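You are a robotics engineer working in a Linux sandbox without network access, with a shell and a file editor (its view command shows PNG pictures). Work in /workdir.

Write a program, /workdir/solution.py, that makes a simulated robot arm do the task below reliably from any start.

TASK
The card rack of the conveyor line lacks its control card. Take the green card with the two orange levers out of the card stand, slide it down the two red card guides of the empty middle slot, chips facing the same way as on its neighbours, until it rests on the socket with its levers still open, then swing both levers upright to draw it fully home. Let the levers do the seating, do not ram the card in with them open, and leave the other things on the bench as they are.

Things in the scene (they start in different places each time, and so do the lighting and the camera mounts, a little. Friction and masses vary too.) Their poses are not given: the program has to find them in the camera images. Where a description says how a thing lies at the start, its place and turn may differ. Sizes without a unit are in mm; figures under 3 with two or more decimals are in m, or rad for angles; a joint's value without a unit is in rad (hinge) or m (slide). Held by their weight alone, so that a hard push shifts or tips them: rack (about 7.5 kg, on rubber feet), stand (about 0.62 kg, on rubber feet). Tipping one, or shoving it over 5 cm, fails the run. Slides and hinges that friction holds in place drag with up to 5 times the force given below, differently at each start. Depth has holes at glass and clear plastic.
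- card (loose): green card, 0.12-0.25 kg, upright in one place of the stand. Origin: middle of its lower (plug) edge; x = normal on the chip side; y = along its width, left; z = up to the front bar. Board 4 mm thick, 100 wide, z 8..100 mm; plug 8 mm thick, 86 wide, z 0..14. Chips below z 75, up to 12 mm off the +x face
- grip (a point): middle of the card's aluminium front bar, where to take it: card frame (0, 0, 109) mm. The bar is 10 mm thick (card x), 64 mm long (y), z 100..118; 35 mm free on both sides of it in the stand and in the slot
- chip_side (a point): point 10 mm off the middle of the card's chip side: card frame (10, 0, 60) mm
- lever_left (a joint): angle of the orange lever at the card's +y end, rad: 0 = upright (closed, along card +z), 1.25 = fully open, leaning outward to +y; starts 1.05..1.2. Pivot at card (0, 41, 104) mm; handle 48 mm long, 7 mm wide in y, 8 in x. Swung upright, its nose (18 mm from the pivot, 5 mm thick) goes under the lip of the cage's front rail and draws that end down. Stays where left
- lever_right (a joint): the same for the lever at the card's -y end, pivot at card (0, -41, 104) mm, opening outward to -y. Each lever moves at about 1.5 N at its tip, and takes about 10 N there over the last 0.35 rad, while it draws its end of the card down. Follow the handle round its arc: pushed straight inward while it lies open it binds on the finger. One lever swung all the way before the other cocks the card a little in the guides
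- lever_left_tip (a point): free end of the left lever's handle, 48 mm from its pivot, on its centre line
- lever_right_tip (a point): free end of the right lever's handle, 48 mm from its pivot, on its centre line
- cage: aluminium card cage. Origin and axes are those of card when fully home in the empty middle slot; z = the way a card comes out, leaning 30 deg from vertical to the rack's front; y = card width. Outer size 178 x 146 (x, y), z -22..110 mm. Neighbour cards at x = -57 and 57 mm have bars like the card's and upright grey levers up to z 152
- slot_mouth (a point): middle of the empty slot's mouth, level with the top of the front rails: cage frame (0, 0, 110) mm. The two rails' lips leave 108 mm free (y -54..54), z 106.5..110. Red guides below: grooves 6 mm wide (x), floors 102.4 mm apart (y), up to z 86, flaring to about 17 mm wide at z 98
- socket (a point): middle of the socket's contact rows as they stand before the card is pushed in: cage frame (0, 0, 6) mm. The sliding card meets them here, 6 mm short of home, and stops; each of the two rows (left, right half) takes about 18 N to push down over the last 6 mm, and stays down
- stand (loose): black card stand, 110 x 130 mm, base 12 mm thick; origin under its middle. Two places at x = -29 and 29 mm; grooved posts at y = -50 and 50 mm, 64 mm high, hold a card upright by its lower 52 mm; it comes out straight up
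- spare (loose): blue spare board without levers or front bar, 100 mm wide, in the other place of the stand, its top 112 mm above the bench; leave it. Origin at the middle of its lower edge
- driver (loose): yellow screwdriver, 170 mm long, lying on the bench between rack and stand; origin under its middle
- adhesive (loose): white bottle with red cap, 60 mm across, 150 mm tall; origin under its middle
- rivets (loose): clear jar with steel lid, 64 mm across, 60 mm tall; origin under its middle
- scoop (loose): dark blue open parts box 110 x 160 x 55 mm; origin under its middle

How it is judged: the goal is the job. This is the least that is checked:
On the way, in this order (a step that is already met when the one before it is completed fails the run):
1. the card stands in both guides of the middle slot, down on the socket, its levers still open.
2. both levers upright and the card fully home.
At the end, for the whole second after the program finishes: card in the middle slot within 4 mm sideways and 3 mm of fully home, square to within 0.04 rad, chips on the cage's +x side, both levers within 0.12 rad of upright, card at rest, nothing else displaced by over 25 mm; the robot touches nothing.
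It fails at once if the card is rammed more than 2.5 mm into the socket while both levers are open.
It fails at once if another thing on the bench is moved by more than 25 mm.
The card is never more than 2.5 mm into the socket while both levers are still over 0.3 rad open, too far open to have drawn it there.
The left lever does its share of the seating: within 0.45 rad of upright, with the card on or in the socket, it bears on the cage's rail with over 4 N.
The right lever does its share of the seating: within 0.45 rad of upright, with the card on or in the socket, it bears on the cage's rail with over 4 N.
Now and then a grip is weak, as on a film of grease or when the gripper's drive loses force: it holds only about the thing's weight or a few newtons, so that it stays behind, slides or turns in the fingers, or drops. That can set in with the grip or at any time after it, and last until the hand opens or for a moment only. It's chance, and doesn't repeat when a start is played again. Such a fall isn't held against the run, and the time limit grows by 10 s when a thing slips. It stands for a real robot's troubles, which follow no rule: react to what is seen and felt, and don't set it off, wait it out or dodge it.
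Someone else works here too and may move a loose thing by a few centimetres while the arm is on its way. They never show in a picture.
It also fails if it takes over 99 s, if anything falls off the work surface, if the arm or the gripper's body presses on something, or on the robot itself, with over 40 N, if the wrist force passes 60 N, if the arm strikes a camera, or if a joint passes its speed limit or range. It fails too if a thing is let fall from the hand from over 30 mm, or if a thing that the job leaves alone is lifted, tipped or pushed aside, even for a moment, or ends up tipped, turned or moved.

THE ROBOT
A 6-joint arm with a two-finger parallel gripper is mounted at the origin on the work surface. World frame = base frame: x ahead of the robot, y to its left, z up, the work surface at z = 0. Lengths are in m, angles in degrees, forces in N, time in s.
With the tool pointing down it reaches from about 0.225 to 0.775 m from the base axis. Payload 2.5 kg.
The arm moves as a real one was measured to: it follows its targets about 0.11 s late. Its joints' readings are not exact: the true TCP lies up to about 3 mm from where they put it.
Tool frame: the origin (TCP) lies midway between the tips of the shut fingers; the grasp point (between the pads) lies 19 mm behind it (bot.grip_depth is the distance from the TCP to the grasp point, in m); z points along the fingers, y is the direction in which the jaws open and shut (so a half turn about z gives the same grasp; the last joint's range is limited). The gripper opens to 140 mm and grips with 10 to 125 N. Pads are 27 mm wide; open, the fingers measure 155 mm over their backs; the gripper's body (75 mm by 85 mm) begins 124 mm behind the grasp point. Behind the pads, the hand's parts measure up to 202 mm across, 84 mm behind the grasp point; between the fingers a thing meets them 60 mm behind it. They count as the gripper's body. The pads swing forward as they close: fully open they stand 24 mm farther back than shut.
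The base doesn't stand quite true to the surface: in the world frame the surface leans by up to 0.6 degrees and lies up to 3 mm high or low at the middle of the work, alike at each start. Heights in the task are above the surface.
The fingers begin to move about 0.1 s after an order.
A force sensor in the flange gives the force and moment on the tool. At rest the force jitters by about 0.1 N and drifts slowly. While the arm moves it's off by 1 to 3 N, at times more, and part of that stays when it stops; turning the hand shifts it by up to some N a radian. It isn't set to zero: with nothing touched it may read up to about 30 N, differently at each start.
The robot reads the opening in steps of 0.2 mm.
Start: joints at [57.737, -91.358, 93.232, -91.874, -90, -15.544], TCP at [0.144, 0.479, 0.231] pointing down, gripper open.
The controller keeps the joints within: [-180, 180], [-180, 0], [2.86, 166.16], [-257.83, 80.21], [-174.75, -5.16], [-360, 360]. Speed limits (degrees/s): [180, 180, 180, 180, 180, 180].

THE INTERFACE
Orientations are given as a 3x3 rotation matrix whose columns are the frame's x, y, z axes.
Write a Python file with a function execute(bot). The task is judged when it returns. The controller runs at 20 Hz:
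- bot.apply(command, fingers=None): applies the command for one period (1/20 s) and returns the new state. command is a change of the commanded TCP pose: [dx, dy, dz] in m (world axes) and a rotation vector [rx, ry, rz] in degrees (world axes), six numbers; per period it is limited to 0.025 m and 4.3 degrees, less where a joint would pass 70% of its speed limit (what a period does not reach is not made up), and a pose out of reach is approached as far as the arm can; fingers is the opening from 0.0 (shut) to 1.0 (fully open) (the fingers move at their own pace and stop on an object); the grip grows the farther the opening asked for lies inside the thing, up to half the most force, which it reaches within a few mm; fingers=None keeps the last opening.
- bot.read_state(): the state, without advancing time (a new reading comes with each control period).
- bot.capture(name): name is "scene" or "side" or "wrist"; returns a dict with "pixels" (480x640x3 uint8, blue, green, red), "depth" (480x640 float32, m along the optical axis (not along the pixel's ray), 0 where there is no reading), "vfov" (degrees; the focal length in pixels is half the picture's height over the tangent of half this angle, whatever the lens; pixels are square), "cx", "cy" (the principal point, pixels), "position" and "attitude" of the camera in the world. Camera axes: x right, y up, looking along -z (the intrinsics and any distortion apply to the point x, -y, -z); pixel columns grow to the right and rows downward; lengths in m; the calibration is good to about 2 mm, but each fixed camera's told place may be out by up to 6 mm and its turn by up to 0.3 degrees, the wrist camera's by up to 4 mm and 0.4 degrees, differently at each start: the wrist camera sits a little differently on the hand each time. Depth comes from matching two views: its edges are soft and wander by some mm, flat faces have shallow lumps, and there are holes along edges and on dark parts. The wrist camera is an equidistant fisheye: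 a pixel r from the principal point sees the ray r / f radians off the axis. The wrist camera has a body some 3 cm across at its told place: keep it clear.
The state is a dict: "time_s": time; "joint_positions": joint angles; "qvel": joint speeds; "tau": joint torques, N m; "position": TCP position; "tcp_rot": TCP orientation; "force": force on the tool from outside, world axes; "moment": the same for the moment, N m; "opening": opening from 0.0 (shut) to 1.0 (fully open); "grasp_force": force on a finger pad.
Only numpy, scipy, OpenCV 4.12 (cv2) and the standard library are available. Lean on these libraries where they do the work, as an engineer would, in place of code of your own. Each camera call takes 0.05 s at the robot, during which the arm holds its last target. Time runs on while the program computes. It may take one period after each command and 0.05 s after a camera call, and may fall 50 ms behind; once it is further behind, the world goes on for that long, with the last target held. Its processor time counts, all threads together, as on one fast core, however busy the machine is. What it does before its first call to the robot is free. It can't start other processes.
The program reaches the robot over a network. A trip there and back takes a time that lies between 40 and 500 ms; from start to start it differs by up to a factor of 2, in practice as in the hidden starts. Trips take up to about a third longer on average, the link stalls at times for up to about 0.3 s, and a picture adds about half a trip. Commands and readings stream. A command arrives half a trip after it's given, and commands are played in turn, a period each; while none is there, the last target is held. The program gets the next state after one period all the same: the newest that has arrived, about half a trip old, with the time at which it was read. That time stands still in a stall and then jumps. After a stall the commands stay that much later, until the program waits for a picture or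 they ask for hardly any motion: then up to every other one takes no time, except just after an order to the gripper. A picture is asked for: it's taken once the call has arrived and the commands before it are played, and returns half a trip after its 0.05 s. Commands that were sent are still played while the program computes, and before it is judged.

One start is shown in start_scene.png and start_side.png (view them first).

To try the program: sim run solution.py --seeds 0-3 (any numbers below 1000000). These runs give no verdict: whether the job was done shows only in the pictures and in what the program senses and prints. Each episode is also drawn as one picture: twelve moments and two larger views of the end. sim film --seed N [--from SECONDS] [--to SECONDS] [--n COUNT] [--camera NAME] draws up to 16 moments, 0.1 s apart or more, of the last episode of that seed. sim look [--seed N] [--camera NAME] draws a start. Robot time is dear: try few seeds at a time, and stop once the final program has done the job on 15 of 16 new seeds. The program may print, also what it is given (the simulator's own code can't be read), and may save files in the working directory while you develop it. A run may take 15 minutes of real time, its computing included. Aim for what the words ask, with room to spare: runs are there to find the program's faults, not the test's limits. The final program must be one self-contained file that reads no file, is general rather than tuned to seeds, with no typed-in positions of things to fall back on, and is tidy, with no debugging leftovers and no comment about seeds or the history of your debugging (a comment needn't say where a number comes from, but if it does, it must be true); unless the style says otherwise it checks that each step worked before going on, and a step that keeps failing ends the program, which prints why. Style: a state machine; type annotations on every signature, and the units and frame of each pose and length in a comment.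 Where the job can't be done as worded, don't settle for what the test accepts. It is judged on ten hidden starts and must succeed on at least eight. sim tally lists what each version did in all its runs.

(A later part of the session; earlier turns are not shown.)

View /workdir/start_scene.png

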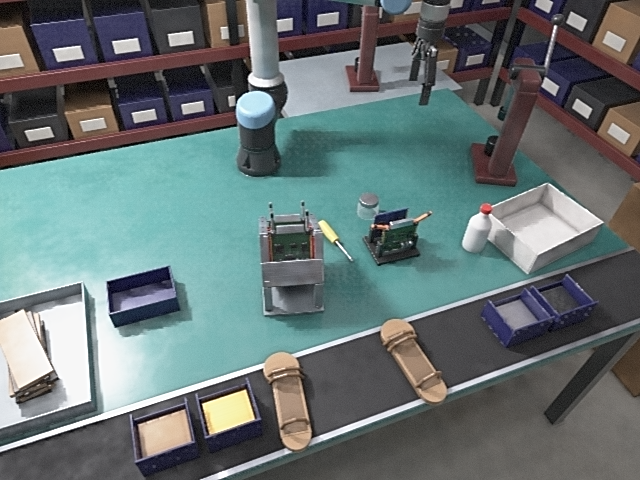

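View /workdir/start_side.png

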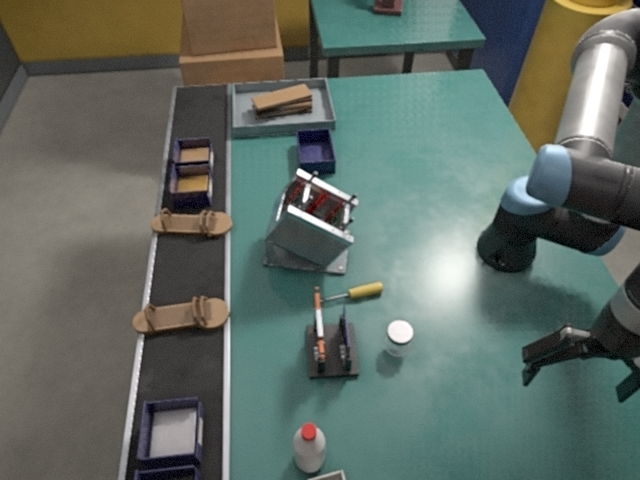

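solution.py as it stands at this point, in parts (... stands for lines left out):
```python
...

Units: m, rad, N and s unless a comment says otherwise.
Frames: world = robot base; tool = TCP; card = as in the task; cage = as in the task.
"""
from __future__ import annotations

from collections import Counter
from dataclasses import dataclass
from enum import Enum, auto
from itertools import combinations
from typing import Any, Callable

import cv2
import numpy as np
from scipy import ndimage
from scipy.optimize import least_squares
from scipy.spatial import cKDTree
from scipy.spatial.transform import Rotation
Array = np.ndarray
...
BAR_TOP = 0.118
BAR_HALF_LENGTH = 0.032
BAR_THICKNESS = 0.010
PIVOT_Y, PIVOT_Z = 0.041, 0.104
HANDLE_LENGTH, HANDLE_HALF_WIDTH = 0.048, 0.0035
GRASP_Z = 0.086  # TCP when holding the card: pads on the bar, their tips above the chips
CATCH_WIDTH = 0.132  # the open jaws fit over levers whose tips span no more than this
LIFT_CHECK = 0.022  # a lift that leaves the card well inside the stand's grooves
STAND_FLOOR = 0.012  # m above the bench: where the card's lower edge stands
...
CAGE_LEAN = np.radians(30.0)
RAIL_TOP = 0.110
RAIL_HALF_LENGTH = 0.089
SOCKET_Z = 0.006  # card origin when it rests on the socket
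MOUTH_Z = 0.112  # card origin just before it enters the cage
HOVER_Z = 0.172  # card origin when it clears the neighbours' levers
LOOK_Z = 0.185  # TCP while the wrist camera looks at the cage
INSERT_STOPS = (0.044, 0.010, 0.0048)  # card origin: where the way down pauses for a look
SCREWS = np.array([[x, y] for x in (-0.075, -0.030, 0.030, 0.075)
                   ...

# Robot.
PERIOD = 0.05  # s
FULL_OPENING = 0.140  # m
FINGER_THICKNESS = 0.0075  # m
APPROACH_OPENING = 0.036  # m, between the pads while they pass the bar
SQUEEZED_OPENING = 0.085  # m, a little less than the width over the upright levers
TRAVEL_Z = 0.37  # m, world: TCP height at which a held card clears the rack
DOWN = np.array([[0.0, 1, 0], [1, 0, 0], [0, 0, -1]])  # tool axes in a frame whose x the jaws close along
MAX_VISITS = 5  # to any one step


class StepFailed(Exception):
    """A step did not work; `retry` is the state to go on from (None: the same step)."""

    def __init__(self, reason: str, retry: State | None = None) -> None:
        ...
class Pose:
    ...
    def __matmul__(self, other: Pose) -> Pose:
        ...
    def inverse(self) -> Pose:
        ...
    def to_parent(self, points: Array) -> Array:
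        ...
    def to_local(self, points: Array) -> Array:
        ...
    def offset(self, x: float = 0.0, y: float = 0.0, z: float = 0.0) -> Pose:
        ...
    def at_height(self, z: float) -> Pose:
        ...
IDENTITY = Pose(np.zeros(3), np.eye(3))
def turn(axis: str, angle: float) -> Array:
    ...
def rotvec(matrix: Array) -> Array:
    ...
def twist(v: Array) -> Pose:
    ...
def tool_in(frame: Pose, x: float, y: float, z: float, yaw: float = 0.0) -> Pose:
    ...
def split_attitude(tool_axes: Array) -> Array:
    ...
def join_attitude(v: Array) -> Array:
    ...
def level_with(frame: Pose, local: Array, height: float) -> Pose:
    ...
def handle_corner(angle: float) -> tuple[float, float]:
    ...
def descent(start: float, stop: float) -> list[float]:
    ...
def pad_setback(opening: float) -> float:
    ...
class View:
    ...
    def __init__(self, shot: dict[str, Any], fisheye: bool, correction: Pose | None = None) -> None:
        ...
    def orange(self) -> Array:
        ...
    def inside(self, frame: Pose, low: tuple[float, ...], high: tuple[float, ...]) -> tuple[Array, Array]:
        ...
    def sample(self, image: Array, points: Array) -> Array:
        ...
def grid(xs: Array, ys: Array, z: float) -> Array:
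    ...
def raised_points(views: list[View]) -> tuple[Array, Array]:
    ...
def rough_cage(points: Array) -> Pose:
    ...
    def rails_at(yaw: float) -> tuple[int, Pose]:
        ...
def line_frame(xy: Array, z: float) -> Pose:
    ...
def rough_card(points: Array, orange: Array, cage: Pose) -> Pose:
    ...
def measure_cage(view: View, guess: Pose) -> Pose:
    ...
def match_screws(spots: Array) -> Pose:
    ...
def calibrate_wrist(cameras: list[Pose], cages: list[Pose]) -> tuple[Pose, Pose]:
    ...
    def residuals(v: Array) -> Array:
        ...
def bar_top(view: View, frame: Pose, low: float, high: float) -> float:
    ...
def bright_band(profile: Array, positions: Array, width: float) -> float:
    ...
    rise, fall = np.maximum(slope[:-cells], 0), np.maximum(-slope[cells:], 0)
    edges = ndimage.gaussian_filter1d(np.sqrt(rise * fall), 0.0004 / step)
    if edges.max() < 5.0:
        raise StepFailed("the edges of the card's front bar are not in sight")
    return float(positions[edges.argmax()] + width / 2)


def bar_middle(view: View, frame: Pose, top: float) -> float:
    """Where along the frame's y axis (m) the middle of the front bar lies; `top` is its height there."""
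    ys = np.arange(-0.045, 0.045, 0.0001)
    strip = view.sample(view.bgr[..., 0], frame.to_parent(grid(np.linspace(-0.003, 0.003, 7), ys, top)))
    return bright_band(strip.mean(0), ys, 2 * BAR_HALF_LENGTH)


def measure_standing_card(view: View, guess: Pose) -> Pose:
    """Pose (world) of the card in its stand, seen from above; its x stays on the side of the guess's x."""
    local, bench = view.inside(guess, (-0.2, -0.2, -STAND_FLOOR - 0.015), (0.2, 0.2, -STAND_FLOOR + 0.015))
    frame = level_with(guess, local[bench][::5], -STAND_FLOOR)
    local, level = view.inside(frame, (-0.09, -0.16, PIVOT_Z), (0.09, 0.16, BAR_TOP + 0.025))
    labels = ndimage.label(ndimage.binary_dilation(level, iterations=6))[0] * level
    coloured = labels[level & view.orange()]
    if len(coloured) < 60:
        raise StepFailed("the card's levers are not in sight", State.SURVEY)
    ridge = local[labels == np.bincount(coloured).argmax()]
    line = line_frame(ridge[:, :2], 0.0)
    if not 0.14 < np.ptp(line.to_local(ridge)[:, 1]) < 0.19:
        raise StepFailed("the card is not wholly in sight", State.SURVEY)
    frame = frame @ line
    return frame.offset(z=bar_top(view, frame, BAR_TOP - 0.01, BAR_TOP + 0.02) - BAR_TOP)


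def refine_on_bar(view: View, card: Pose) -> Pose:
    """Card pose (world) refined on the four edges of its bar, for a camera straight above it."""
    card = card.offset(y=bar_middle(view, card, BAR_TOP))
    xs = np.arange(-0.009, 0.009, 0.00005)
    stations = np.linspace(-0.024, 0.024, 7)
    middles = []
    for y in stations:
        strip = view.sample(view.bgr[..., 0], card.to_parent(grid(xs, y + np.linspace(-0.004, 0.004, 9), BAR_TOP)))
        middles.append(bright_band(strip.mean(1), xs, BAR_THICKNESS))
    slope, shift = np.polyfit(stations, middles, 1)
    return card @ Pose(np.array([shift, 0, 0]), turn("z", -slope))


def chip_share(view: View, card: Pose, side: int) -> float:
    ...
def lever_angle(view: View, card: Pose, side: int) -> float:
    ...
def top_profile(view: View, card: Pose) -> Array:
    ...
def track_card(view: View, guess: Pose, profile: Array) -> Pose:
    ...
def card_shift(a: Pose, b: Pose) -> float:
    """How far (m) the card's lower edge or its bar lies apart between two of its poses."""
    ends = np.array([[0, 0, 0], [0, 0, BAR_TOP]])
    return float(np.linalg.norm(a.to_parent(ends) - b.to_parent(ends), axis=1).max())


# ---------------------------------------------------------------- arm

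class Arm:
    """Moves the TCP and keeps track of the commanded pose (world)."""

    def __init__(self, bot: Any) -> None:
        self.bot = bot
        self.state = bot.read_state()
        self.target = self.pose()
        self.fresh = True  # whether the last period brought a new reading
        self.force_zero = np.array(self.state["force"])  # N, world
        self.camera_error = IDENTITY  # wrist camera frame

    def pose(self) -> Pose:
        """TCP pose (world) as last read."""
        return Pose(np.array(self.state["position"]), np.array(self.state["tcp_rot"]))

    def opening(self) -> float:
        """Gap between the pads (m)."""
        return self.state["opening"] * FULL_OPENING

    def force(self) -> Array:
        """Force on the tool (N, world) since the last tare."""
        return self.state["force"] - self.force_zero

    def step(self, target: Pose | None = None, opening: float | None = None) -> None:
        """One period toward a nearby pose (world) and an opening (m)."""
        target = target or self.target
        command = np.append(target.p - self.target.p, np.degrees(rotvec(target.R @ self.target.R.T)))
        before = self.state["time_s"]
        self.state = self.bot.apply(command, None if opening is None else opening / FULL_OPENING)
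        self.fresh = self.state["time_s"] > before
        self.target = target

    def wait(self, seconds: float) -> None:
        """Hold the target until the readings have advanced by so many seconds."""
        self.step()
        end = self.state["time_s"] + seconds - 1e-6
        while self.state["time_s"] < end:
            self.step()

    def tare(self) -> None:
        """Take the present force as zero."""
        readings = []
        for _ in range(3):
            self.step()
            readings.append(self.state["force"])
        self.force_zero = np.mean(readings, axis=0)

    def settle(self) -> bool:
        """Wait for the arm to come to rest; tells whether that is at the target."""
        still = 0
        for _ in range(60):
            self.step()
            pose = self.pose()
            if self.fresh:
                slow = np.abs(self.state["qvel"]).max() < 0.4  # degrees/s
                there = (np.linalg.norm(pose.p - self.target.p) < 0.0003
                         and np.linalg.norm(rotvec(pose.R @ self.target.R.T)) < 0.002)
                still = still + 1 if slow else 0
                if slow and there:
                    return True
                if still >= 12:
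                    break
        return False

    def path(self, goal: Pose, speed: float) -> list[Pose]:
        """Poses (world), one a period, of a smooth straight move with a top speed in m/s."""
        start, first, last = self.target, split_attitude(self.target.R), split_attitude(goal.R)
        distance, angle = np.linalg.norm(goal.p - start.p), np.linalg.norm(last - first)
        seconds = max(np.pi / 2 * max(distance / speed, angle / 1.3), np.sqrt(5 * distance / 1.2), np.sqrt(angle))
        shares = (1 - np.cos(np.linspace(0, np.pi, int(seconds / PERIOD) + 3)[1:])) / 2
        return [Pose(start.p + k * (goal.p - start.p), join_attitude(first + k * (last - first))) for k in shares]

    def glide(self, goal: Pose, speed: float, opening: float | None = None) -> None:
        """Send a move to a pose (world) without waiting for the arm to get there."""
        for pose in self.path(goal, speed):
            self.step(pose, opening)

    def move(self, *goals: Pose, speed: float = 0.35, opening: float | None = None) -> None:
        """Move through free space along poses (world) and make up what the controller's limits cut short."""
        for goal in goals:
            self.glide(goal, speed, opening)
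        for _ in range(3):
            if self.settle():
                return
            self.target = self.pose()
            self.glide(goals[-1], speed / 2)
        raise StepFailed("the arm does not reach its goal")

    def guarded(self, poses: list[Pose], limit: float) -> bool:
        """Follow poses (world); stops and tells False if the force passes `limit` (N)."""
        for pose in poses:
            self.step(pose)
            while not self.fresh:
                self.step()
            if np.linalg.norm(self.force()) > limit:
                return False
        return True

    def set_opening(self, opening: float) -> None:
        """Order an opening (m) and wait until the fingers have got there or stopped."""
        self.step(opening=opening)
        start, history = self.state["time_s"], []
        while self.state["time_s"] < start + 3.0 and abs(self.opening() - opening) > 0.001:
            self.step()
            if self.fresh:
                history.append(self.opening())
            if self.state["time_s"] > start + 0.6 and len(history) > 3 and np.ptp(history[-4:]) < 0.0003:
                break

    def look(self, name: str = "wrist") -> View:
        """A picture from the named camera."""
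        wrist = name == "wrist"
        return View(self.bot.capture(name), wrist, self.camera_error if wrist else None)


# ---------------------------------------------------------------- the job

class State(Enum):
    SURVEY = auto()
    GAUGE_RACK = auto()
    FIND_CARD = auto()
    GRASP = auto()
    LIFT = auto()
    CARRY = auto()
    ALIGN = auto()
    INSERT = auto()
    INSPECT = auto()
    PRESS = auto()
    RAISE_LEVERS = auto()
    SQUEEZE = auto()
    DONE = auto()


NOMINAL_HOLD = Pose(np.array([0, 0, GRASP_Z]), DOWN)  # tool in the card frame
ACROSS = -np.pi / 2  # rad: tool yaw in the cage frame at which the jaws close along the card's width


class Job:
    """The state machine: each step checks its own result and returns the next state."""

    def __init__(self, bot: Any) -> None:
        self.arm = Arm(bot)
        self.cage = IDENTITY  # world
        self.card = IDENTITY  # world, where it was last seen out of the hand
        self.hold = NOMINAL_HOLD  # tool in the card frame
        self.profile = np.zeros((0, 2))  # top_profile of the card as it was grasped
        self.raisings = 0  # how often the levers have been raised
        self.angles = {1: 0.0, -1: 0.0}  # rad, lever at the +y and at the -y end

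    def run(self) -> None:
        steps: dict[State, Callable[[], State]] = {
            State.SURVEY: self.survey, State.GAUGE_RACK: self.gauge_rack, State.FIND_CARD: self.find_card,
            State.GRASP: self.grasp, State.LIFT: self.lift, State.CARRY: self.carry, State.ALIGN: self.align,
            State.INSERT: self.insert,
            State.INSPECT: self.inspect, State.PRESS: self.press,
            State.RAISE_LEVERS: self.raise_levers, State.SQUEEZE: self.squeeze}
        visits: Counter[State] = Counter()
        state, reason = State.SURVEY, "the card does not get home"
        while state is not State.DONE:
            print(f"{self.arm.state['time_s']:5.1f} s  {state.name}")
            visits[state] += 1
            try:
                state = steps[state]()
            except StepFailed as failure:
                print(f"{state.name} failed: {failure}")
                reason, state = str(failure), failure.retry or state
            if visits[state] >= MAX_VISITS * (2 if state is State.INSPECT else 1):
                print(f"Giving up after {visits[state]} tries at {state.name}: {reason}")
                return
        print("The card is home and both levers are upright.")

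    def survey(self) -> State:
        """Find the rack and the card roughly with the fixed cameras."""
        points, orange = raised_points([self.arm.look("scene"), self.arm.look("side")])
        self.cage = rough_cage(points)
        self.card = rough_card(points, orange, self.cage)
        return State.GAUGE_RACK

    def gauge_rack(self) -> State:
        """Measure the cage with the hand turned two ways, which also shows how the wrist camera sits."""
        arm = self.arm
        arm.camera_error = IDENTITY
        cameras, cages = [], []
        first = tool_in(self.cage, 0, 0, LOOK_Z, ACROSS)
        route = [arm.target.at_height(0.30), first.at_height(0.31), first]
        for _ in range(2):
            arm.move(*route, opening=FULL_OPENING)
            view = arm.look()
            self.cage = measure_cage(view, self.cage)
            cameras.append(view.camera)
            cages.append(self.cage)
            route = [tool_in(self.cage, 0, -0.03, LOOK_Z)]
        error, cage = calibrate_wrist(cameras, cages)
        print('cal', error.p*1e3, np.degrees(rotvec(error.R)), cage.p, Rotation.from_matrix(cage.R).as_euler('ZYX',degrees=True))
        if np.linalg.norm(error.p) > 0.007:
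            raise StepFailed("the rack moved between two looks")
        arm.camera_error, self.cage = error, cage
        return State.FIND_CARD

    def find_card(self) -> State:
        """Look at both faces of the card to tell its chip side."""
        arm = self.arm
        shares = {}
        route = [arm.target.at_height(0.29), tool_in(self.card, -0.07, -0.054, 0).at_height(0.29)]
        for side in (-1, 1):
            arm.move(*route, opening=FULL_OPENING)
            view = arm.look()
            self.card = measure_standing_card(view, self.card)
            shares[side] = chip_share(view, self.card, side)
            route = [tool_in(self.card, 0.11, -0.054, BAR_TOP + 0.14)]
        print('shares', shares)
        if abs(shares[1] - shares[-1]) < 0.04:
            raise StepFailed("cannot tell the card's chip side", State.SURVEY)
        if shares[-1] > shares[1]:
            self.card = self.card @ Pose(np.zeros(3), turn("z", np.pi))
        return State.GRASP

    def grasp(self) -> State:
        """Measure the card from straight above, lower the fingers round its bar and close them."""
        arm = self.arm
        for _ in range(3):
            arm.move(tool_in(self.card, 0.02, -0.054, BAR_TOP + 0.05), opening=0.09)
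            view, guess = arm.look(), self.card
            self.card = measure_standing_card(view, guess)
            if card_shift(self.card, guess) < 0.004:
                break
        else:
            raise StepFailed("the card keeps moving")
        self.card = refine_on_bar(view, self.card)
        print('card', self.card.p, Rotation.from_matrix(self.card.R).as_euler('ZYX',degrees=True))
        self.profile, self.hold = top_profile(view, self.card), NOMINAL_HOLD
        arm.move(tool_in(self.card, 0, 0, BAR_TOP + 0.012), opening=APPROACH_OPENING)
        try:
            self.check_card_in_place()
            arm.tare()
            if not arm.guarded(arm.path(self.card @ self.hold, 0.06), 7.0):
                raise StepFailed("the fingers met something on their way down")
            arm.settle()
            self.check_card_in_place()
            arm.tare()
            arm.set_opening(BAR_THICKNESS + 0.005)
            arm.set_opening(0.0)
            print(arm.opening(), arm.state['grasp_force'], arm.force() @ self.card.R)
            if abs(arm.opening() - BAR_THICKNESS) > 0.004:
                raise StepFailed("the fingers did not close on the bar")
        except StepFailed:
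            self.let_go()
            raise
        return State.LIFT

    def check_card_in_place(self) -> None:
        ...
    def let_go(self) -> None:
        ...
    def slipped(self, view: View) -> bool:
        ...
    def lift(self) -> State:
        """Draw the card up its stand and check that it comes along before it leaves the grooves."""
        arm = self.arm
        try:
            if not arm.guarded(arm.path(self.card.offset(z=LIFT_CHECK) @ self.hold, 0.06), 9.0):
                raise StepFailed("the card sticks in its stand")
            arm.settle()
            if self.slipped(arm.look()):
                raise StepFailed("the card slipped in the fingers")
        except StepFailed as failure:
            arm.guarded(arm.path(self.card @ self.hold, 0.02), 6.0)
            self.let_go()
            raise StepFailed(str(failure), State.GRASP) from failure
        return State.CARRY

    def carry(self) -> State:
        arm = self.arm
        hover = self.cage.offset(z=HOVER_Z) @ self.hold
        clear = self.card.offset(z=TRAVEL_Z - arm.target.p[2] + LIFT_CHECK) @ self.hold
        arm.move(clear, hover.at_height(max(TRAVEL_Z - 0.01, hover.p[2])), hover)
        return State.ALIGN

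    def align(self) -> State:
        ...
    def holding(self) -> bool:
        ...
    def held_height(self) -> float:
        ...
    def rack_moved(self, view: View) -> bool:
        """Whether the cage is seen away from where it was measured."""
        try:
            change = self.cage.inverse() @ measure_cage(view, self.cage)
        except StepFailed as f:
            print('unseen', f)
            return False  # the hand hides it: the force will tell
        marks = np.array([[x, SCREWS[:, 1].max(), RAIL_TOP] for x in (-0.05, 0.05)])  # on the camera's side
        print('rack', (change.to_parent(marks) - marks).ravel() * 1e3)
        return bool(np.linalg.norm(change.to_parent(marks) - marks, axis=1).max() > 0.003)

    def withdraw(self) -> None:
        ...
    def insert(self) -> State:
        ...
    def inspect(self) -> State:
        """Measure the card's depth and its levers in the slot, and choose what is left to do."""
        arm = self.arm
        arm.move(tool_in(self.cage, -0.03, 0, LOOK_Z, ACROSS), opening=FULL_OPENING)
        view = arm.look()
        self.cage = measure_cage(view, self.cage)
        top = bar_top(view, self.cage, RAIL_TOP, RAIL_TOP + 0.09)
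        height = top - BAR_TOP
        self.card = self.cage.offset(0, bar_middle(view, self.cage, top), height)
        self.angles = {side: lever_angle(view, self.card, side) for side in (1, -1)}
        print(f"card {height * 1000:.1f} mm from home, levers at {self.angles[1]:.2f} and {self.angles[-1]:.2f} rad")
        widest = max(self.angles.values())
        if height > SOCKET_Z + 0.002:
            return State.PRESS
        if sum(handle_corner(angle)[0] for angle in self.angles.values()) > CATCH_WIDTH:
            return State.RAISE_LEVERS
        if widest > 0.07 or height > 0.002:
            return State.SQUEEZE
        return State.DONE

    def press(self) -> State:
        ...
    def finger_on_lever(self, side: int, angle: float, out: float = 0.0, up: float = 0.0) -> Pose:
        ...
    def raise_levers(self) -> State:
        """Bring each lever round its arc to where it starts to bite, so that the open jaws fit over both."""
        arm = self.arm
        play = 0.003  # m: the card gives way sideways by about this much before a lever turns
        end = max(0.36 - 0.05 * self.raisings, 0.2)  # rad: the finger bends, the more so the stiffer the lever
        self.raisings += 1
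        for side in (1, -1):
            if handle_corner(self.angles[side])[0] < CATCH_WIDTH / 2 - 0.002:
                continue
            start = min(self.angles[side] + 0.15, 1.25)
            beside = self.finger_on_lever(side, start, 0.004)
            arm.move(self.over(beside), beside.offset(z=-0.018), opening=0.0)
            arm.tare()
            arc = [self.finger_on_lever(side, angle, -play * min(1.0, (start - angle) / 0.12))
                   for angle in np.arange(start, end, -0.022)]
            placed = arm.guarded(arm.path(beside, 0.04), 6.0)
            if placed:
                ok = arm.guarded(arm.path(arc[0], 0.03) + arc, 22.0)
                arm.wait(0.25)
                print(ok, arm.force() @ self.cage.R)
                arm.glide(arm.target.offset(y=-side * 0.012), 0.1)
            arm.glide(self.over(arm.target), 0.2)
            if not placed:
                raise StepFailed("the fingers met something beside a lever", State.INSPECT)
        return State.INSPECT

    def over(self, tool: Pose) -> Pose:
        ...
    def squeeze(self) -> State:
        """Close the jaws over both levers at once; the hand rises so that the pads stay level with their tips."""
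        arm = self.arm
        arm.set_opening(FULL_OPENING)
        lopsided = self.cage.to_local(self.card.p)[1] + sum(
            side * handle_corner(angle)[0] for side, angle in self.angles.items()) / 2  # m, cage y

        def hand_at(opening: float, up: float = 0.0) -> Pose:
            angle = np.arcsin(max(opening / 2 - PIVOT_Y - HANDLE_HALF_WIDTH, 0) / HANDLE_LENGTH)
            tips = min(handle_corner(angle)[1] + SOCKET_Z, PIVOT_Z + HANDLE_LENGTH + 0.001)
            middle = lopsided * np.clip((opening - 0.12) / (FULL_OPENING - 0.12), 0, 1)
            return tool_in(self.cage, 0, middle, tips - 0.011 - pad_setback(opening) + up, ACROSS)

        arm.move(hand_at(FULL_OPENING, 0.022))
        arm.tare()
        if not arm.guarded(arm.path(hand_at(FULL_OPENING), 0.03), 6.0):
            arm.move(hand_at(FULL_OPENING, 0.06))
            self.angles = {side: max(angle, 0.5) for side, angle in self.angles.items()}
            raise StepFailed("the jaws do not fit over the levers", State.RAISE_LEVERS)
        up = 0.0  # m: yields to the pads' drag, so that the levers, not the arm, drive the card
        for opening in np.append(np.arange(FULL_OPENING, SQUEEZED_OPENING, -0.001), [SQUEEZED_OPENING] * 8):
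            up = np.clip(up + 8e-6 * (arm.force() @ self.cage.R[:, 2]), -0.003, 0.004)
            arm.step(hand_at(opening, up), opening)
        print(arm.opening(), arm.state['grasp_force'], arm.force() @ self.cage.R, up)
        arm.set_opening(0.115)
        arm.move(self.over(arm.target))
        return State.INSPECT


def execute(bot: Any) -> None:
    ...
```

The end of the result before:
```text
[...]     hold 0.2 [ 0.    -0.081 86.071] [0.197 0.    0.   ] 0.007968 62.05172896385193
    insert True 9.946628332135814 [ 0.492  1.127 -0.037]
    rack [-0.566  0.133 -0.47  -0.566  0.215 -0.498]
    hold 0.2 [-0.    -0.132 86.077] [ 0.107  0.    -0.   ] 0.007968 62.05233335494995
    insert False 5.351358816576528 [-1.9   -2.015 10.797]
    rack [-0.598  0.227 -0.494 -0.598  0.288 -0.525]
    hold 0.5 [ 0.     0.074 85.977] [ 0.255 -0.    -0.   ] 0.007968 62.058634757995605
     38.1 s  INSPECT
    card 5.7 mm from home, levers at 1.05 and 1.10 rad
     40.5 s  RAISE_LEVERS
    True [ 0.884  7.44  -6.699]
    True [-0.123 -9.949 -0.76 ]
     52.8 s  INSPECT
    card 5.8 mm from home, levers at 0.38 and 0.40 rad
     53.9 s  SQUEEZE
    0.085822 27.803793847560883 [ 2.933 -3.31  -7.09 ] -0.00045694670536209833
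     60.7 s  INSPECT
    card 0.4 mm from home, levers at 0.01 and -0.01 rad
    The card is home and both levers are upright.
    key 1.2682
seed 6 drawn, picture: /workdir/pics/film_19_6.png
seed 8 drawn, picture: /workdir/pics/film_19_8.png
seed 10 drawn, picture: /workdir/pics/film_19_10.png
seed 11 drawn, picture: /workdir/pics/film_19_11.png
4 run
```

```bash
cd /workdir; cat > p6.py <<'E'
import re
s=open('solution.py').read()
def rep(a,b):
    global s
    assert s.count(a)==1,a
    s=s.replace(a,b)
def between(a,b,new):
    global s
    i=s.index(a); j=s.index(b,i); s=s[:i]+new+s[j:]
s=''.join(l for l in s.splitlines(True) if not re.match(r"\s*print\(('|arm\.|ok,)",l))
rep("except StepFailed as f:","except StepFailed:")
rep("ok = arm.guarded(arm.path(arc[0]","arm.guarded(arm.path(arc[0]")
rep('''        distance, angle = np.linalg''','''        swing = (last[2] - first[2] + np.pi) % (2 * np.pi) - np.pi
        if abs(swing) > 1.0 and abs(self.state["joint_positions"][5] - np.degrees(swing)) > 270:
            swing -= np.copysign(2 * np.pi, swing)  # the long way round keeps the last joint in its range
        last[2] = first[2] + swing
        distance, angle = np.linalg''')
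rep('''def refine_on_bar(view: View, card: Pose) -> Pose:
    """Card pose (world) refined on the four edges of its bar, for a camera straight above it."""
    card = card.offset(y=bar_middle(view, card, BAR_TOP))
''','''def refine_on_bar(view: View, card: Pose) -> Pose:
    """Card pose (world) refined on the four edges of its bar, for a camera straight above it."""
    ys = np.arange(-0.037, 0.037, 0.0001)
    strip = view.sample(view.bgr[..., 0], card.to_parent(grid(np.linspace(-0.003, 0.003, 7), ys, BAR_TOP)))
    card = card.offset(y=bright_band(strip.mean(0), ys, 2 * BAR_HALF_LENGTH))
''')
between("def bar_middle(","def measure_standing_card(","")
between("class Job:","    def gauge_rack(",'''class Job:
    """The state machine: each step checks its own result and returns the next state."""

    def __init__(self, bot: Any) -> None:
        self.arm = Arm(bot)
        self.visits: Counter[State] = Counter()
        self.cage = IDENTITY  # world
        self.card = IDENTITY  # world, where it was last seen out of the hand
        self.hold = NOMINAL_HOLD  # tool in the card frame
        self.profile = np.zeros((0, 2))  # top_profile of the card as it was grasped
        self.angles = {1: 0.0, -1: 0.0}  # rad, of the levers at the +y and the -y end

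    def run(self) -> None:
        """Go from state to state until the job is done or a step has used up its tries."""
        steps: dict[State, Callable[[], State]] = {
            State.SURVEY: self.survey, State.GAUGE_RACK: self.gauge_rack, State.FIND_CHIPS: self.find_chips,
            State.GRASP: self.grasp, State.LIFT: self.lift, State.CARRY: self.carry, State.ALIGN: self.align,
            State.INSERT: self.insert, State.INSPECT: self.inspect, State.PRESS: self.press,
            State.RAISE_LEVERS: self.raise_levers, State.SQUEEZE: self.squeeze}
        state = State.SURVEY
        while state is not State.DONE:
            print(f"{self.arm.state['time_s']:5.1f} s  {state.name}")
            self.visits[state] += 1
            try:
                state, reason = steps[state](), "it does not have the effect it should"
            except StepFailed as failure:
                print(f"{state.name} failed: {failure}")
                state, reason = failure.retry or state, str(failure)
            if self.visits[state] >= (MAX_INSPECTIONS if state is State.INSPECT else MAX_TRIES):
                print(f"Giving up after {self.visits[state]} tries at {state.name}: {reason}")
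                return
        print("The card is home and both levers are upright.")

    def survey(self) -> State:
        """Find the rack and the card roughly; a second try adds the wrist camera's view from high up."""
        arm = self.arm
        views = []
        if self.visits[State.SURVEY] > 1:
            arm.move(arm.target.at_height(TRAVEL_Z), LOOKOUT, opening=FULL_OPENING)
            views.append(arm.look())
        points, orange = raised_points(views + [arm.look("scene"), arm.look("side")])
        self.cage = rough_cage(points)
        self.card = rough_card(points, orange, self.cage)
        return State.GAUGE_RACK

''')
rep("MAX_VISITS = 5  # to any one step","MAX_TRIES = 5  # at any one step\nMAX_INSPECTIONS = 12  # one follows each try at the card in its slot")
s=s.replace("State.FIND_CARD","State.FIND_CHIPS").replace("FIND_CARD = ","FIND_CHIPS = ").replace("def find_card","def find_chips")
rep("NOMINAL_HOLD = Pose","LOOKOUT = tool_in(IDENTITY, 0.42, 0.0, 0.42, -np.pi / 2)  # world: the wrist camera overlooks the arm's reach\nNOMINAL_HOLD = Pose")
rep("tool_in(self.card, -0.07, -0.054, 0)","tool_in(self.card, -0.05, -0.054, 0)")
rep("tool_in(self.card, 0.11, -0.054, BAR_TOP + 0.14)","tool_in(self.card, 0.09, -0.054, BAR_TOP + 0.125)")
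rep("""        self.card = refine_on_bar(view, self.card)
""","""        with suppress(StepFailed):  # in poor light the pose from depth alone will do
            self.card = refine_on_bar(view, self.card)
""")
rep("from dataclasses","from contextlib import suppress\nfrom dataclasses")
rep("""                raise StepFailed("the card slipped in the fingers")
""","""                raise StepFailed("the card slipped in the fingers")
            if arm.state["grasp_force"] < FIRM_GRIP:
                raise StepFailed("the grip is weak")
""")
rep("arm.guarded(arm.path(self.card @ self.hold, 0.02), 6.0)","arm.guarded(arm.path(self.card.offset(z=0.0005) @ self.hold, 0.015), 6.0)")
rep("TRAVEL_Z = ","FIRM_GRIP = 25.0  # N on a pad; the shut gripper gives about 62\nTRAVEL_Z = ")
rep("""    def carry(self) -> State:
""","""    def carry(self) -> State:
        \"\"\"Lift the card clear of everything and bring it over the rack.\"\"\"
""")
between("        top = bar_top(view, self.cage","        self.angles = {side: lever",'''        try:
            height = bar_top(view, self.cage, RAIL_TOP, RAIL_TOP + 0.09) - BAR_TOP  # m, cage frame
        except StepFailed as failure:
            raise StepFailed("the card is not in the slot", State.SURVEY) from failure
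        self.card = self.cage.offset(z=height)
''')
between("        end = max(0.36","        for side in (1, -1):",'''        end = max(0.41 - 0.05 * self.visits[State.RAISE_LEVERS], 0.2)  # rad: farther on a retry, as fingers bend
''')
between("        lopsided = ","        def hand_at",'''        lopsided = sum(side * handle_corner(angle)[0] for side, angle in self.angles.items()) / 2  # m, cage y

''')
rep("""        def hand_at(opening: float, up: float = 0.0) -> Pose:
""","""        def hand_at(opening: float, up: float = 0.0) -> Pose:
            \"\"\"Tool pose (world) that puts the pads on the levers' tips at an opening (m), raised by `up` (m).\"\"\"
""")
open('solution.py','w').write(s)
E
python3 p6.py; sed -n 1,75p solution.py; echo ......; sed -n '/^class Arm/,$p' solution.py
```

```text
"""Fit the control card into the middle slot of the card rack and seat it with its levers.

Units: m, rad, N and s unless a comment says otherwise.
Frames: world = robot base; tool = TCP; card = as in the task; cage = as in the task.
"""
from __future__ import annotations

from collections import Counter
from contextlib import suppress
from dataclasses import dataclass
from enum import Enum, auto
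from itertools import combinations
from typing import Any, Callable

import cv2
import numpy as np
from scipy import ndimage
from scipy.optimize import least_squares
from scipy.spatial import cKDTree
from scipy.spatial.transform import Rotation

Array = np.ndarray

# Card: m, card frame.
BAR_TOP = 0.118
BAR_HALF_LENGTH = 0.032
BAR_THICKNESS = 0.010
PIVOT_Y, PIVOT_Z = 0.041, 0.104
HANDLE_LENGTH, HANDLE_HALF_WIDTH = 0.048, 0.0035
GRASP_Z = 0.086  # TCP when holding the card: pads on the bar, their tips above the chips
CATCH_WIDTH = 0.132  # the open jaws fit over levers whose tips span no more than this
LIFT_CHECK = 0.022  # a lift that leaves the card well inside the stand's grooves
STAND_FLOOR = 0.012  # m above the bench: where the card's lower edge stands

# Cage: m, cage frame.
CAGE_LEAN = np.radians(30.0)
RAIL_TOP = 0.110
RAIL_HALF_LENGTH = 0.089
SOCKET_Z = 0.006  # card origin when it rests on the socket
MOUTH_Z = 0.112  # card origin just before it enters the cage
HOVER_Z = 0.172  # card origin when it clears the neighbours' levers
LOOK_Z = 0.185  # TCP while the wrist camera looks at the cage
INSERT_STOPS = (0.044, 0.010, 0.0048)  # card origin: where the way down pauses for a look
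SCREWS = np.array([[x, y] for x in (-0.075, -0.030, 0.030, 0.075)
                   for y in (-0.064, 0.064)])  # on the rails' tops, measured in wrist pictures

# Robot.
PERIOD = 0.05  # s
FULL_OPENING = 0.140  # m
FINGER_THICKNESS = 0.0075  # m
APPROACH_OPENING = 0.036  # m, between the pads while they pass the bar
SQUEEZED_OPENING = 0.085  # m, a little less than the width over the upright levers
FIRM_GRIP = 25.0  # N on a pad; the shut gripper gives about 62
TRAVEL_Z = 0.37  # m, world: TCP height at which a held card clears the rack
DOWN = np.array([[0.0, 1, 0], [1, 0, 0], [0, 0, -1]])  # tool axes in a frame whose x the jaws close along
MAX_TRIES = 5  # at any one step
MAX_INSPECTIONS = 12  # one follows each try at the card in its slot


class StepFailed(Exception):
    """A step did not work; `retry` is the state to go on from (None: the same step)."""

    def __init__(self, reason: str, retry: State | None = None) -> None:
        super().__init__(reason)
        self.retry = retry


# ---------------------------------------------------------------- geometry

@dataclass(frozen=True)
class Pose:
    """A frame in its parent frame: origin p (m) and axes R (columns)."""
    p: Array
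    R: Array

......
class Arm:
    """Moves the TCP and keeps track of the commanded pose (world)."""

    def __init__(self, bot: Any) -> None:
        self.bot = bot
        self.state = bot.read_state()
        self.target = self.pose()
        self.fresh = True  # whether the last period brought a new reading
        self.force_zero = np.array(self.state["force"])  # N, world
        self.camera_error = IDENTITY  # wrist camera frame

    def pose(self) -> Pose:
        """TCP pose (world) as last read."""
        return Pose(np.array(self.state["position"]), np.array(self.state["tcp_rot"]))

    def opening(self) -> float:
        """Gap between the pads (m)."""
        return self.state["opening"] * FULL_OPENING

    def force(self) -> Array:
        """Force on the tool (N, world) since the last tare."""
        return self.state["force"] - self.force_zero

    def step(self, target: Pose | None = None, opening: float | None = None) -> None:
        """One period toward a nearby pose (world) and an opening (m)."""
        target = target or self.target
        command = np.append(target.p - self.target.p, np.degrees(rotvec(target.R @ self.target.R.T)))
        before = self.state["time_s"]
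        self.state = self.bot.apply(command, None if opening is None else opening / FULL_OPENING)
        self.fresh = self.state["time_s"] > before
        self.target = target

    def wait(self, seconds: float) -> None:
        """Hold the target until the readings have advanced by so many seconds."""
        self.step()
        end = self.state["time_s"] + seconds - 1e-6
        while self.state["time_s"] < end:
            self.step()

    def tare(self) -> None:
        """Take the present force as zero."""
        readings = []
        for _ in range(3):
            self.step()
            readings.append(self.state["force"])
        self.force_zero = np.mean(readings, axis=0)

    def settle(self) -> bool:
        """Wait for the arm to come to rest; tells whether that is at the target."""
        still = 0
        for _ in range(60):
            self.step()
            pose = self.pose()
            if self.fresh:
                slow = np.abs(self.state["qvel"]).max() < 0.4  # degrees/s
                there = (np.linalg.norm(pose.p - self.target.p) < 0.0003
                         and np.linalg.norm(rotvec(pose.R @ self.target.R.T)) < 0.002)
                still = still + 1 if slow else 0
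                if slow and there:
                    return True
                if still >= 12:
                    break
        return False

    def path(self, goal: Pose, speed: float) -> list[Pose]:
        """Poses (world), one a period, of a smooth straight move with a top speed in m/s."""
        start, first, last = self.target, split_attitude(self.target.R), split_attitude(goal.R)
        swing = (last[2] - first[2] + np.pi) % (2 * np.pi) - np.pi
        if abs(swing) > 1.0 and abs(self.state["joint_positions"][5] - np.degrees(swing)) > 270:
            swing -= np.copysign(2 * np.pi, swing)  # the long way round keeps the last joint in its range
        last[2] = first[2] + swing
        distance, angle = np.linalg.norm(goal.p - start.p), np.linalg.norm(last - first)
        seconds = max(np.pi / 2 * max(distance / speed, angle / 1.3), np.sqrt(5 * distance / 1.2), np.sqrt(angle))
        shares = (1 - np.cos(np.linspace(0, np.pi, int(seconds / PERIOD) + 3)[1:])) / 2
        return [Pose(start.p + k * (goal.p - start.p), join_attitude(first + k * (last - first))) for k in shares]

    def glide(self, goal: Pose, speed: float, opening: float | None = None) -> None:
        """Send a move to a pose (world) without waiting for the arm to get there."""
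        for pose in self.path(goal, speed):
            self.step(pose, opening)

    def move(self, *goals: Pose, speed: float = 0.35, opening: float | None = None) -> None:
        """Move through free space along poses (world) and make up what the controller's limits cut short."""
        for goal in goals:
            self.glide(goal, speed, opening)
        for _ in range(3):
            if self.settle():
                return
            self.target = self.pose()
            self.glide(goals[-1], speed / 2)
        raise StepFailed("the arm does not reach its goal")

    def guarded(self, poses: list[Pose], limit: float) -> bool:
        """Follow poses (world); stops and tells False if the force passes `limit` (N)."""
        for pose in poses:
            self.step(pose)
            while not self.fresh:
                self.step()
            if np.linalg.norm(self.force()) > limit:
                return False
        return True

    def set_opening(self, opening: float) -> None:
        """Order an opening (m) and wait until the fingers have got there or stopped."""
        self.step(opening=opening)
        start, history = self.state["time_s"], []
        while self.state["time_s"] < start + 3.0 and abs(self.opening() - opening) > 0.001:
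            self.step()
            if self.fresh:
                history.append(self.opening())
            if self.state["time_s"] > start + 0.6 and len(history) > 3 and np.ptp(history[-4:]) < 0.0003:
                break

    def look(self, name: str = "wrist") -> View:
        """A picture from the named camera."""
        wrist = name == "wrist"
        return View(self.bot.capture(name), wrist, self.camera_error if wrist else None)


# ---------------------------------------------------------------- the job

class State(Enum):
    SURVEY = auto()
    GAUGE_RACK = auto()
    FIND_CHIPS = auto()
    GRASP = auto()
    LIFT = auto()
    CARRY = auto()
    ALIGN = auto()
    INSERT = auto()
    INSPECT = auto()
    PRESS = auto()
    RAISE_LEVERS = auto()
    SQUEEZE = auto()
    DONE = auto()


LOOKOUT = tool_in(IDENTITY, 0.42, 0.0, 0.42, -np.pi / 2)  # world: the wrist camera overlooks the arm's reach
NOMINAL_HOLD = Pose(np.array([0, 0, GRASP_Z]), DOWN)  # tool in the card frame
ACROSS = -np.pi / 2  # rad: tool yaw in the cage frame at which the jaws close along the card's width


class Job:
    """The state machine: each step checks its own result and returns the next state."""

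    def __init__(self, bot: Any) -> None:
        self.arm = Arm(bot)
        self.visits: Counter[State] = Counter()
        self.cage = IDENTITY  # world
        self.card = IDENTITY  # world, where it was last seen out of the hand
        self.hold = NOMINAL_HOLD  # tool in the card frame
        self.profile = np.zeros((0, 2))  # top_profile of the card as it was grasped
        self.angles = {1: 0.0, -1: 0.0}  # rad, of the levers at the +y and the -y end

    def run(self) -> None:
        """Go from state to state until the job is done or a step has used up its tries."""
        steps: dict[State, Callable[[], State]] = {
            State.SURVEY: self.survey, State.GAUGE_RACK: self.gauge_rack, State.FIND_CHIPS: self.find_chips,
            State.GRASP: self.grasp, State.LIFT: self.lift, State.CARRY: self.carry, State.ALIGN: self.align,
            State.INSERT: self.insert, State.INSPECT: self.inspect, State.PRESS: self.press,
            State.RAISE_LEVERS: self.raise_levers, State.SQUEEZE: self.squeeze}
        state = State.SURVEY
        while state is not State.DONE:
            print(f"{self.arm.state['time_s']:5.1f} s  {state.name}")
            self.visits[state] += 1
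            try:
                state, reason = steps[state](), "it does not have the effect it should"
            except StepFailed as failure:
                print(f"{state.name} failed: {failure}")
                state, reason = failure.retry or state, str(failure)
            if self.visits[state] >= (MAX_INSPECTIONS if state is State.INSPECT else MAX_TRIES):
                print(f"Giving up after {self.visits[state]} tries at {state.name}: {reason}")
                return
        print("The card is home and both levers are upright.")

    def survey(self) -> State:
        """Find the rack and the card roughly; a second try adds the wrist camera's view from high up."""
        arm = self.arm
        views = []
        if self.visits[State.SURVEY] > 1:
            arm.move(arm.target.at_height(TRAVEL_Z), LOOKOUT, opening=FULL_OPENING)
            views.append(arm.look())
        points, orange = raised_points(views + [arm.look("scene"), arm.look("side")])
        self.cage = rough_cage(points)
        self.card = rough_card(points, orange, self.cage)
        return State.GAUGE_RACK

    def gauge_rack(self) -> State:
        """Measure the cage with the hand turned two ways, which also shows how the wrist camera sits."""
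        arm = self.arm
        arm.camera_error = IDENTITY
        cameras, cages = [], []
        first = tool_in(self.cage, 0, 0, LOOK_Z, ACROSS)
        route = [arm.target.at_height(0.30), first.at_height(0.31), first]
        for _ in range(2):
            arm.move(*route, opening=FULL_OPENING)
            view = arm.look()
            self.cage = measure_cage(view, self.cage)
            cameras.append(view.camera)
            cages.append(self.cage)
            route = [tool_in(self.cage, 0, -0.03, LOOK_Z)]
        error, cage = calibrate_wrist(cameras, cages)
        if np.linalg.norm(error.p) > 0.007:
            raise StepFailed("the rack moved between two looks")
        arm.camera_error, self.cage = error, cage
        return State.FIND_CHIPS

    def find_chips(self) -> State:
        """Look at both faces of the card to tell its chip side."""
        arm = self.arm
        shares = {}
        route = [arm.target.at_height(0.29), tool_in(self.card, -0.05, -0.054, 0).at_height(0.29)]
        for side in (-1, 1):
            arm.move(*route, opening=FULL_OPENING)
            view = arm.look()
            self.card = measure_standing_card(view, self.card)
            shares[side] = chip_share(view, self.card, side)
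            route = [tool_in(self.card, 0.09, -0.054, BAR_TOP + 0.125)]
        if abs(shares[1] - shares[-1]) < 0.04:
            raise StepFailed("cannot tell the card's chip side", State.SURVEY)
        if shares[-1] > shares[1]:
            self.card = self.card @ Pose(np.zeros(3), turn("z", np.pi))
        return State.GRASP

    def grasp(self) -> State:
        """Measure the card from straight above, lower the fingers round its bar and close them."""
        arm = self.arm
        for _ in range(3):
            arm.move(tool_in(self.card, 0.02, -0.054, BAR_TOP + 0.05), opening=0.09)
            view, guess = arm.look(), self.card
            self.card = measure_standing_card(view, guess)
            if card_shift(self.card, guess) < 0.004:
                break
        else:
            raise StepFailed("the card keeps moving")
        with suppress(StepFailed):  # in poor light the pose from depth alone will do
            self.card = refine_on_bar(view, self.card)
        self.profile, self.hold = top_profile(view, self.card), NOMINAL_HOLD
        arm.move(tool_in(self.card, 0, 0, BAR_TOP + 0.012), opening=APPROACH_OPENING)
        try:
            self.check_card_in_place()
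            arm.tare()
            if not arm.guarded(arm.path(self.card @ self.hold, 0.06), 7.0):
                raise StepFailed("the fingers met something on their way down")
            arm.settle()
            self.check_card_in_place()
            arm.tare()
            arm.set_opening(BAR_THICKNESS + 0.005)
            arm.set_opening(0.0)
            if abs(arm.opening() - BAR_THICKNESS) > 0.004:
                raise StepFailed("the fingers did not close on the bar")
        except StepFailed:
            self.let_go()
            raise
        return State.LIFT

    def check_card_in_place(self) -> None:
        """Make sure that nobody has moved the card, and renew its profile from this nearer view."""
        view = self.arm.look()
        if card_shift(track_card(view, self.card, self.profile), self.card) > 0.003:
            raise StepFailed("the card has been moved")
        self.profile = top_profile(view, self.card)

    def let_go(self) -> None:
        """Open the fingers and draw them back clear of the card."""
        self.arm.set_opening(APPROACH_OPENING)
        self.arm.move(self.arm.target.offset(z=-0.075), speed=0.2)

    def slipped(self, view: View) -> bool:
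        """Whether the card has moved in the hand; if so, takes over its new place there."""
        tool = self.arm.pose()
        before = tool @ self.hold.inverse()
        card = track_card(view, before, self.profile)
        shift = card_shift(card, before)
        if shift < 0.0016:
            return False
        print(f"the card has moved {shift * 1000:.1f} mm in the fingers")
        self.hold = card.inverse() @ tool
        return True

    def lift(self) -> State:
        """Draw the card up its stand and check that it comes along before it leaves the grooves."""
        arm = self.arm
        try:
            if not arm.guarded(arm.path(self.card.offset(z=LIFT_CHECK) @ self.hold, 0.06), 9.0):
                raise StepFailed("the card sticks in its stand")
            arm.settle()
            if self.slipped(arm.look()):
                raise StepFailed("the card slipped in the fingers")
            if arm.state["grasp_force"] < FIRM_GRIP:
                raise StepFailed("the grip is weak")
        except StepFailed as failure:
            arm.guarded(arm.path(self.card.offset(z=0.0005) @ self.hold, 0.015), 6.0)
            self.let_go()
            raise StepFailed(str(failure), State.GRASP) from failure
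        return State.CARRY

    def carry(self) -> State:
        """Lift the card clear of everything and bring it over the rack."""
        arm = self.arm
        hover = self.cage.offset(z=HOVER_Z) @ self.hold
        clear = self.card.offset(z=TRAVEL_Z - arm.target.p[2] + LIFT_CHECK) @ self.hold
        arm.move(clear, hover.at_height(max(TRAVEL_Z - 0.01, hover.p[2])), hover)
        return State.ALIGN

    def align(self) -> State:
        """Measure the cage and the card in the hand from above the rack, then bring the card to the slot's mouth."""
        arm = self.arm
        for _ in range(3):
            if not self.holding():
                raise StepFailed("the card has dropped", State.INSPECT)
            view = arm.look()
            self.slipped(view)
            cage = measure_cage(view, self.cage)
            self.cage = cage
            hover = self.cage.offset(z=HOVER_Z) @ self.hold
            if np.linalg.norm(hover.p - arm.target.p) < 0.003:
                arm.move(self.cage.offset(z=MOUTH_Z) @ self.hold, speed=0.12)
                return State.INSERT
            arm.move(hover, speed=0.12)
        raise StepFailed("the card or the rack keeps shifting")

    def holding(self) -> bool:
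        """Whether there is still something between the pads."""
        return self.arm.opening() > BAR_THICKNESS / 2

    def held_height(self) -> float:
        """Height (m, cage frame) of the held card's origin."""
        return float(self.cage.to_local((self.arm.pose() @ self.hold.inverse()).p)[2])

    def rack_moved(self, view: View) -> bool:
        """Whether the cage is seen away from where it was measured."""
        try:
            change = self.cage.inverse() @ measure_cage(view, self.cage)
        except StepFailed:
            return False  # the hand hides it: the force will tell
        marks = np.array([[x, SCREWS[:, 1].max(), RAIL_TOP] for x in (-0.05, 0.05)])  # on the camera's side
        return bool(np.linalg.norm(change.to_parent(marks) - marks, axis=1).max() > 0.003)

    def withdraw(self) -> None:
        """Draw the held card straight back out of the cage."""
        self.arm.move(self.arm.target.offset(z=self.held_height() - HOVER_Z), speed=0.1)

    def insert(self) -> State:
        """Slide the card down the guides until the socket is felt, looking at card and rack at each pause."""
        arm = self.arm
        aside = np.zeros(2)  # m, cage x and y: how far the hand has given way
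        blocks, arrived = 0, False
        arm.tare()
        while self.holding():
            view = arm.look()
            if self.rack_moved(view):
                self.withdraw()
                raise StepFailed("the rack has been moved", State.ALIGN)
            if self.slipped(view):
                aside, blocks = np.zeros(2), blocks + 1
            z = self.held_height()
            if arrived and z < SOCKET_Z + 0.002:
                break
            if blocks > 4:
                self.withdraw()
                raise StepFailed("the card does not slide down the guides", State.ALIGN)

            stop = next((level for level in INSERT_STOPS if level < z - 0.002), INSERT_STOPS[-1])
            poses = [self.cage.offset(*aside, h) @ self.hold for h in descent(z, stop)]
            if np.linalg.norm(poses[0].p - arm.target.p) > 0.002:
                poses = arm.path(poses[0], 0.012) + poses
            free = arm.guarded(poses, 6.0)
            arm.wait(0.3)
            force = arm.force() @ self.cage.R  # N, cage frame
            arrived = not free or stop == INSERT_STOPS[-1]
            if np.linalg.norm(force) < 3.0:
                arm.force_zero = np.array(arm.state["force"])
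            if not free:
                blocks += 1
                height = self.held_height()
                if height > SOCKET_Z + 0.002:
                    aside += np.clip(force[:2] / 8000, -0.001, 0.001)
                arm.glide(self.cage.offset(*aside, height + 0.0006) @ self.hold, 0.02)
                arm.wait(0.2)
        self.let_go()
        return State.INSPECT

    def inspect(self) -> State:
        """Measure the card's depth and its levers in the slot, and choose what is left to do."""
        arm = self.arm
        arm.move(tool_in(self.cage, -0.03, 0, LOOK_Z, ACROSS), opening=FULL_OPENING)
        view = arm.look()
        self.cage = measure_cage(view, self.cage)
        try:
            height = bar_top(view, self.cage, RAIL_TOP, RAIL_TOP + 0.09) - BAR_TOP  # m, cage frame
        except StepFailed as failure:
            raise StepFailed("the card is not in the slot", State.SURVEY) from failure
        self.card = self.cage.offset(z=height)
        self.angles = {side: lever_angle(view, self.card, side) for side in (1, -1)}
        print(f"card {height * 1000:.1f} mm from home, levers at {self.angles[1]:.2f} and {self.angles[-1]:.2f} rad")
        widest = max(self.angles.values())
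        if height > SOCKET_Z + 0.002:
            return State.PRESS
        if sum(handle_corner(angle)[0] for angle in self.angles.values()) > CATCH_WIDTH:
            return State.RAISE_LEVERS
        if widest > 0.07 or height > 0.002:
            return State.SQUEEZE
        return State.DONE

    def press(self) -> State:
        """Nudge a card that hangs in the guides down on to the socket with the shut fingers."""
        arm = self.arm
        z = self.cage.to_local(self.card.p)[2] + 0.006
        arm.set_opening(0.0)
        arm.move(tool_in(self.cage, 0, 0, BAR_TOP + z, ACROSS))
        arm.tare()
        heights = np.arange(z, 0.0, -0.0003)
        arm.guarded([tool_in(self.cage, 0, 0, BAR_TOP + h, ACROSS) for h in heights], 7.0)
        arm.move(tool_in(self.cage, 0, 0, LOOK_Z, ACROSS))
        return State.INSPECT

    def finger_on_lever(self, side: int, angle: float, out: float = 0.0, up: float = 0.0) -> Pose:
        """Tool pose (world) that lays the back of the shut fingers on a lever's tip, plus offsets (m)."""
        y, z = handle_corner(angle)
        return tool_in(self.card, 0, side * (y + FINGER_THICKNESS + out), z - 0.010 + up, ACROSS)

    def raise_levers(self) -> State:
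        """Bring each lever round its arc to where it starts to bite, so that the open jaws fit over both."""
        arm = self.arm
        play = 0.003  # m: the card gives way sideways by about this much before a lever turns
        end = max(0.41 - 0.05 * self.visits[State.RAISE_LEVERS], 0.2)  # rad: farther on a retry, as fingers bend
        for side in (1, -1):
            if handle_corner(self.angles[side])[0] < CATCH_WIDTH / 2 - 0.002:
                continue
            start = min(self.angles[side] + 0.15, 1.25)
            beside = self.finger_on_lever(side, start, 0.004)
            arm.move(self.over(beside), beside.offset(z=-0.018), opening=0.0)
            arm.tare()
            arc = [self.finger_on_lever(side, angle, -play * min(1.0, (start - angle) / 0.12))
                   for angle in np.arange(start, end, -0.022)]
            placed = arm.guarded(arm.path(beside, 0.04), 6.0)
            if placed:
                arm.guarded(arm.path(arc[0], 0.03) + arc, 22.0)
                arm.wait(0.25)
                arm.glide(arm.target.offset(y=-side * 0.012), 0.1)
            arm.glide(self.over(arm.target), 0.2)
            if not placed:
                raise StepFailed("the fingers met something beside a lever", State.INSPECT)
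        return State.INSPECT

    def over(self, tool: Pose) -> Pose:
        """The tool pose (world) drawn out along the cage's z until the fingers clear the levers."""
        return tool.offset(z=self.cage.to_local(tool.p)[2] - 0.172)

    def squeeze(self) -> State:
        """Close the jaws over both levers at once; the hand rises so that the pads stay level with their tips."""
        arm = self.arm
        arm.set_opening(FULL_OPENING)
        lopsided = sum(side * handle_corner(angle)[0] for side, angle in self.angles.items()) / 2  # m, cage y

        def hand_at(opening: float, up: float = 0.0) -> Pose:
            """Tool pose (world) that puts the pads on the levers' tips at an opening (m), raised by `up` (m)."""
            angle = np.arcsin(max(opening / 2 - PIVOT_Y - HANDLE_HALF_WIDTH, 0) / HANDLE_LENGTH)
            tips = min(handle_corner(angle)[1] + SOCKET_Z, PIVOT_Z + HANDLE_LENGTH + 0.001)
            middle = lopsided * np.clip((opening - 0.12) / (FULL_OPENING - 0.12), 0, 1)
            return tool_in(self.cage, 0, middle, tips - 0.011 - pad_setback(opening) + up, ACROSS)

        arm.move(hand_at(FULL_OPENING, 0.022))
        arm.tare()
        if not arm.guarded(arm.path(hand_at(FULL_OPENING), 0.03), 6.0):
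            arm.move(hand_at(FULL_OPENING, 0.06))
            self.angles = {side: max(angle, 0.5) for side, angle in self.angles.items()}
            raise StepFailed("the jaws do not fit over the levers", State.RAISE_LEVERS)
        up = 0.0  # m: yields to the pads' drag, so that the levers, not the arm, drive the card
        for opening in np.append(np.arange(FULL_OPENING, SQUEEZED_OPENING, -0.001), [SQUEEZED_OPENING] * 8):
            up = np.clip(up + 8e-6 * (arm.force() @ self.cage.R[:, 2]), -0.003, 0.004)
            arm.step(hand_at(opening, up), opening)
        arm.set_opening(0.115)
        arm.move(self.over(arm.target))
        return State.INSPECT


def execute(bot: Any) -> None:
    """Entry point."""
    Job(bot).run()
```

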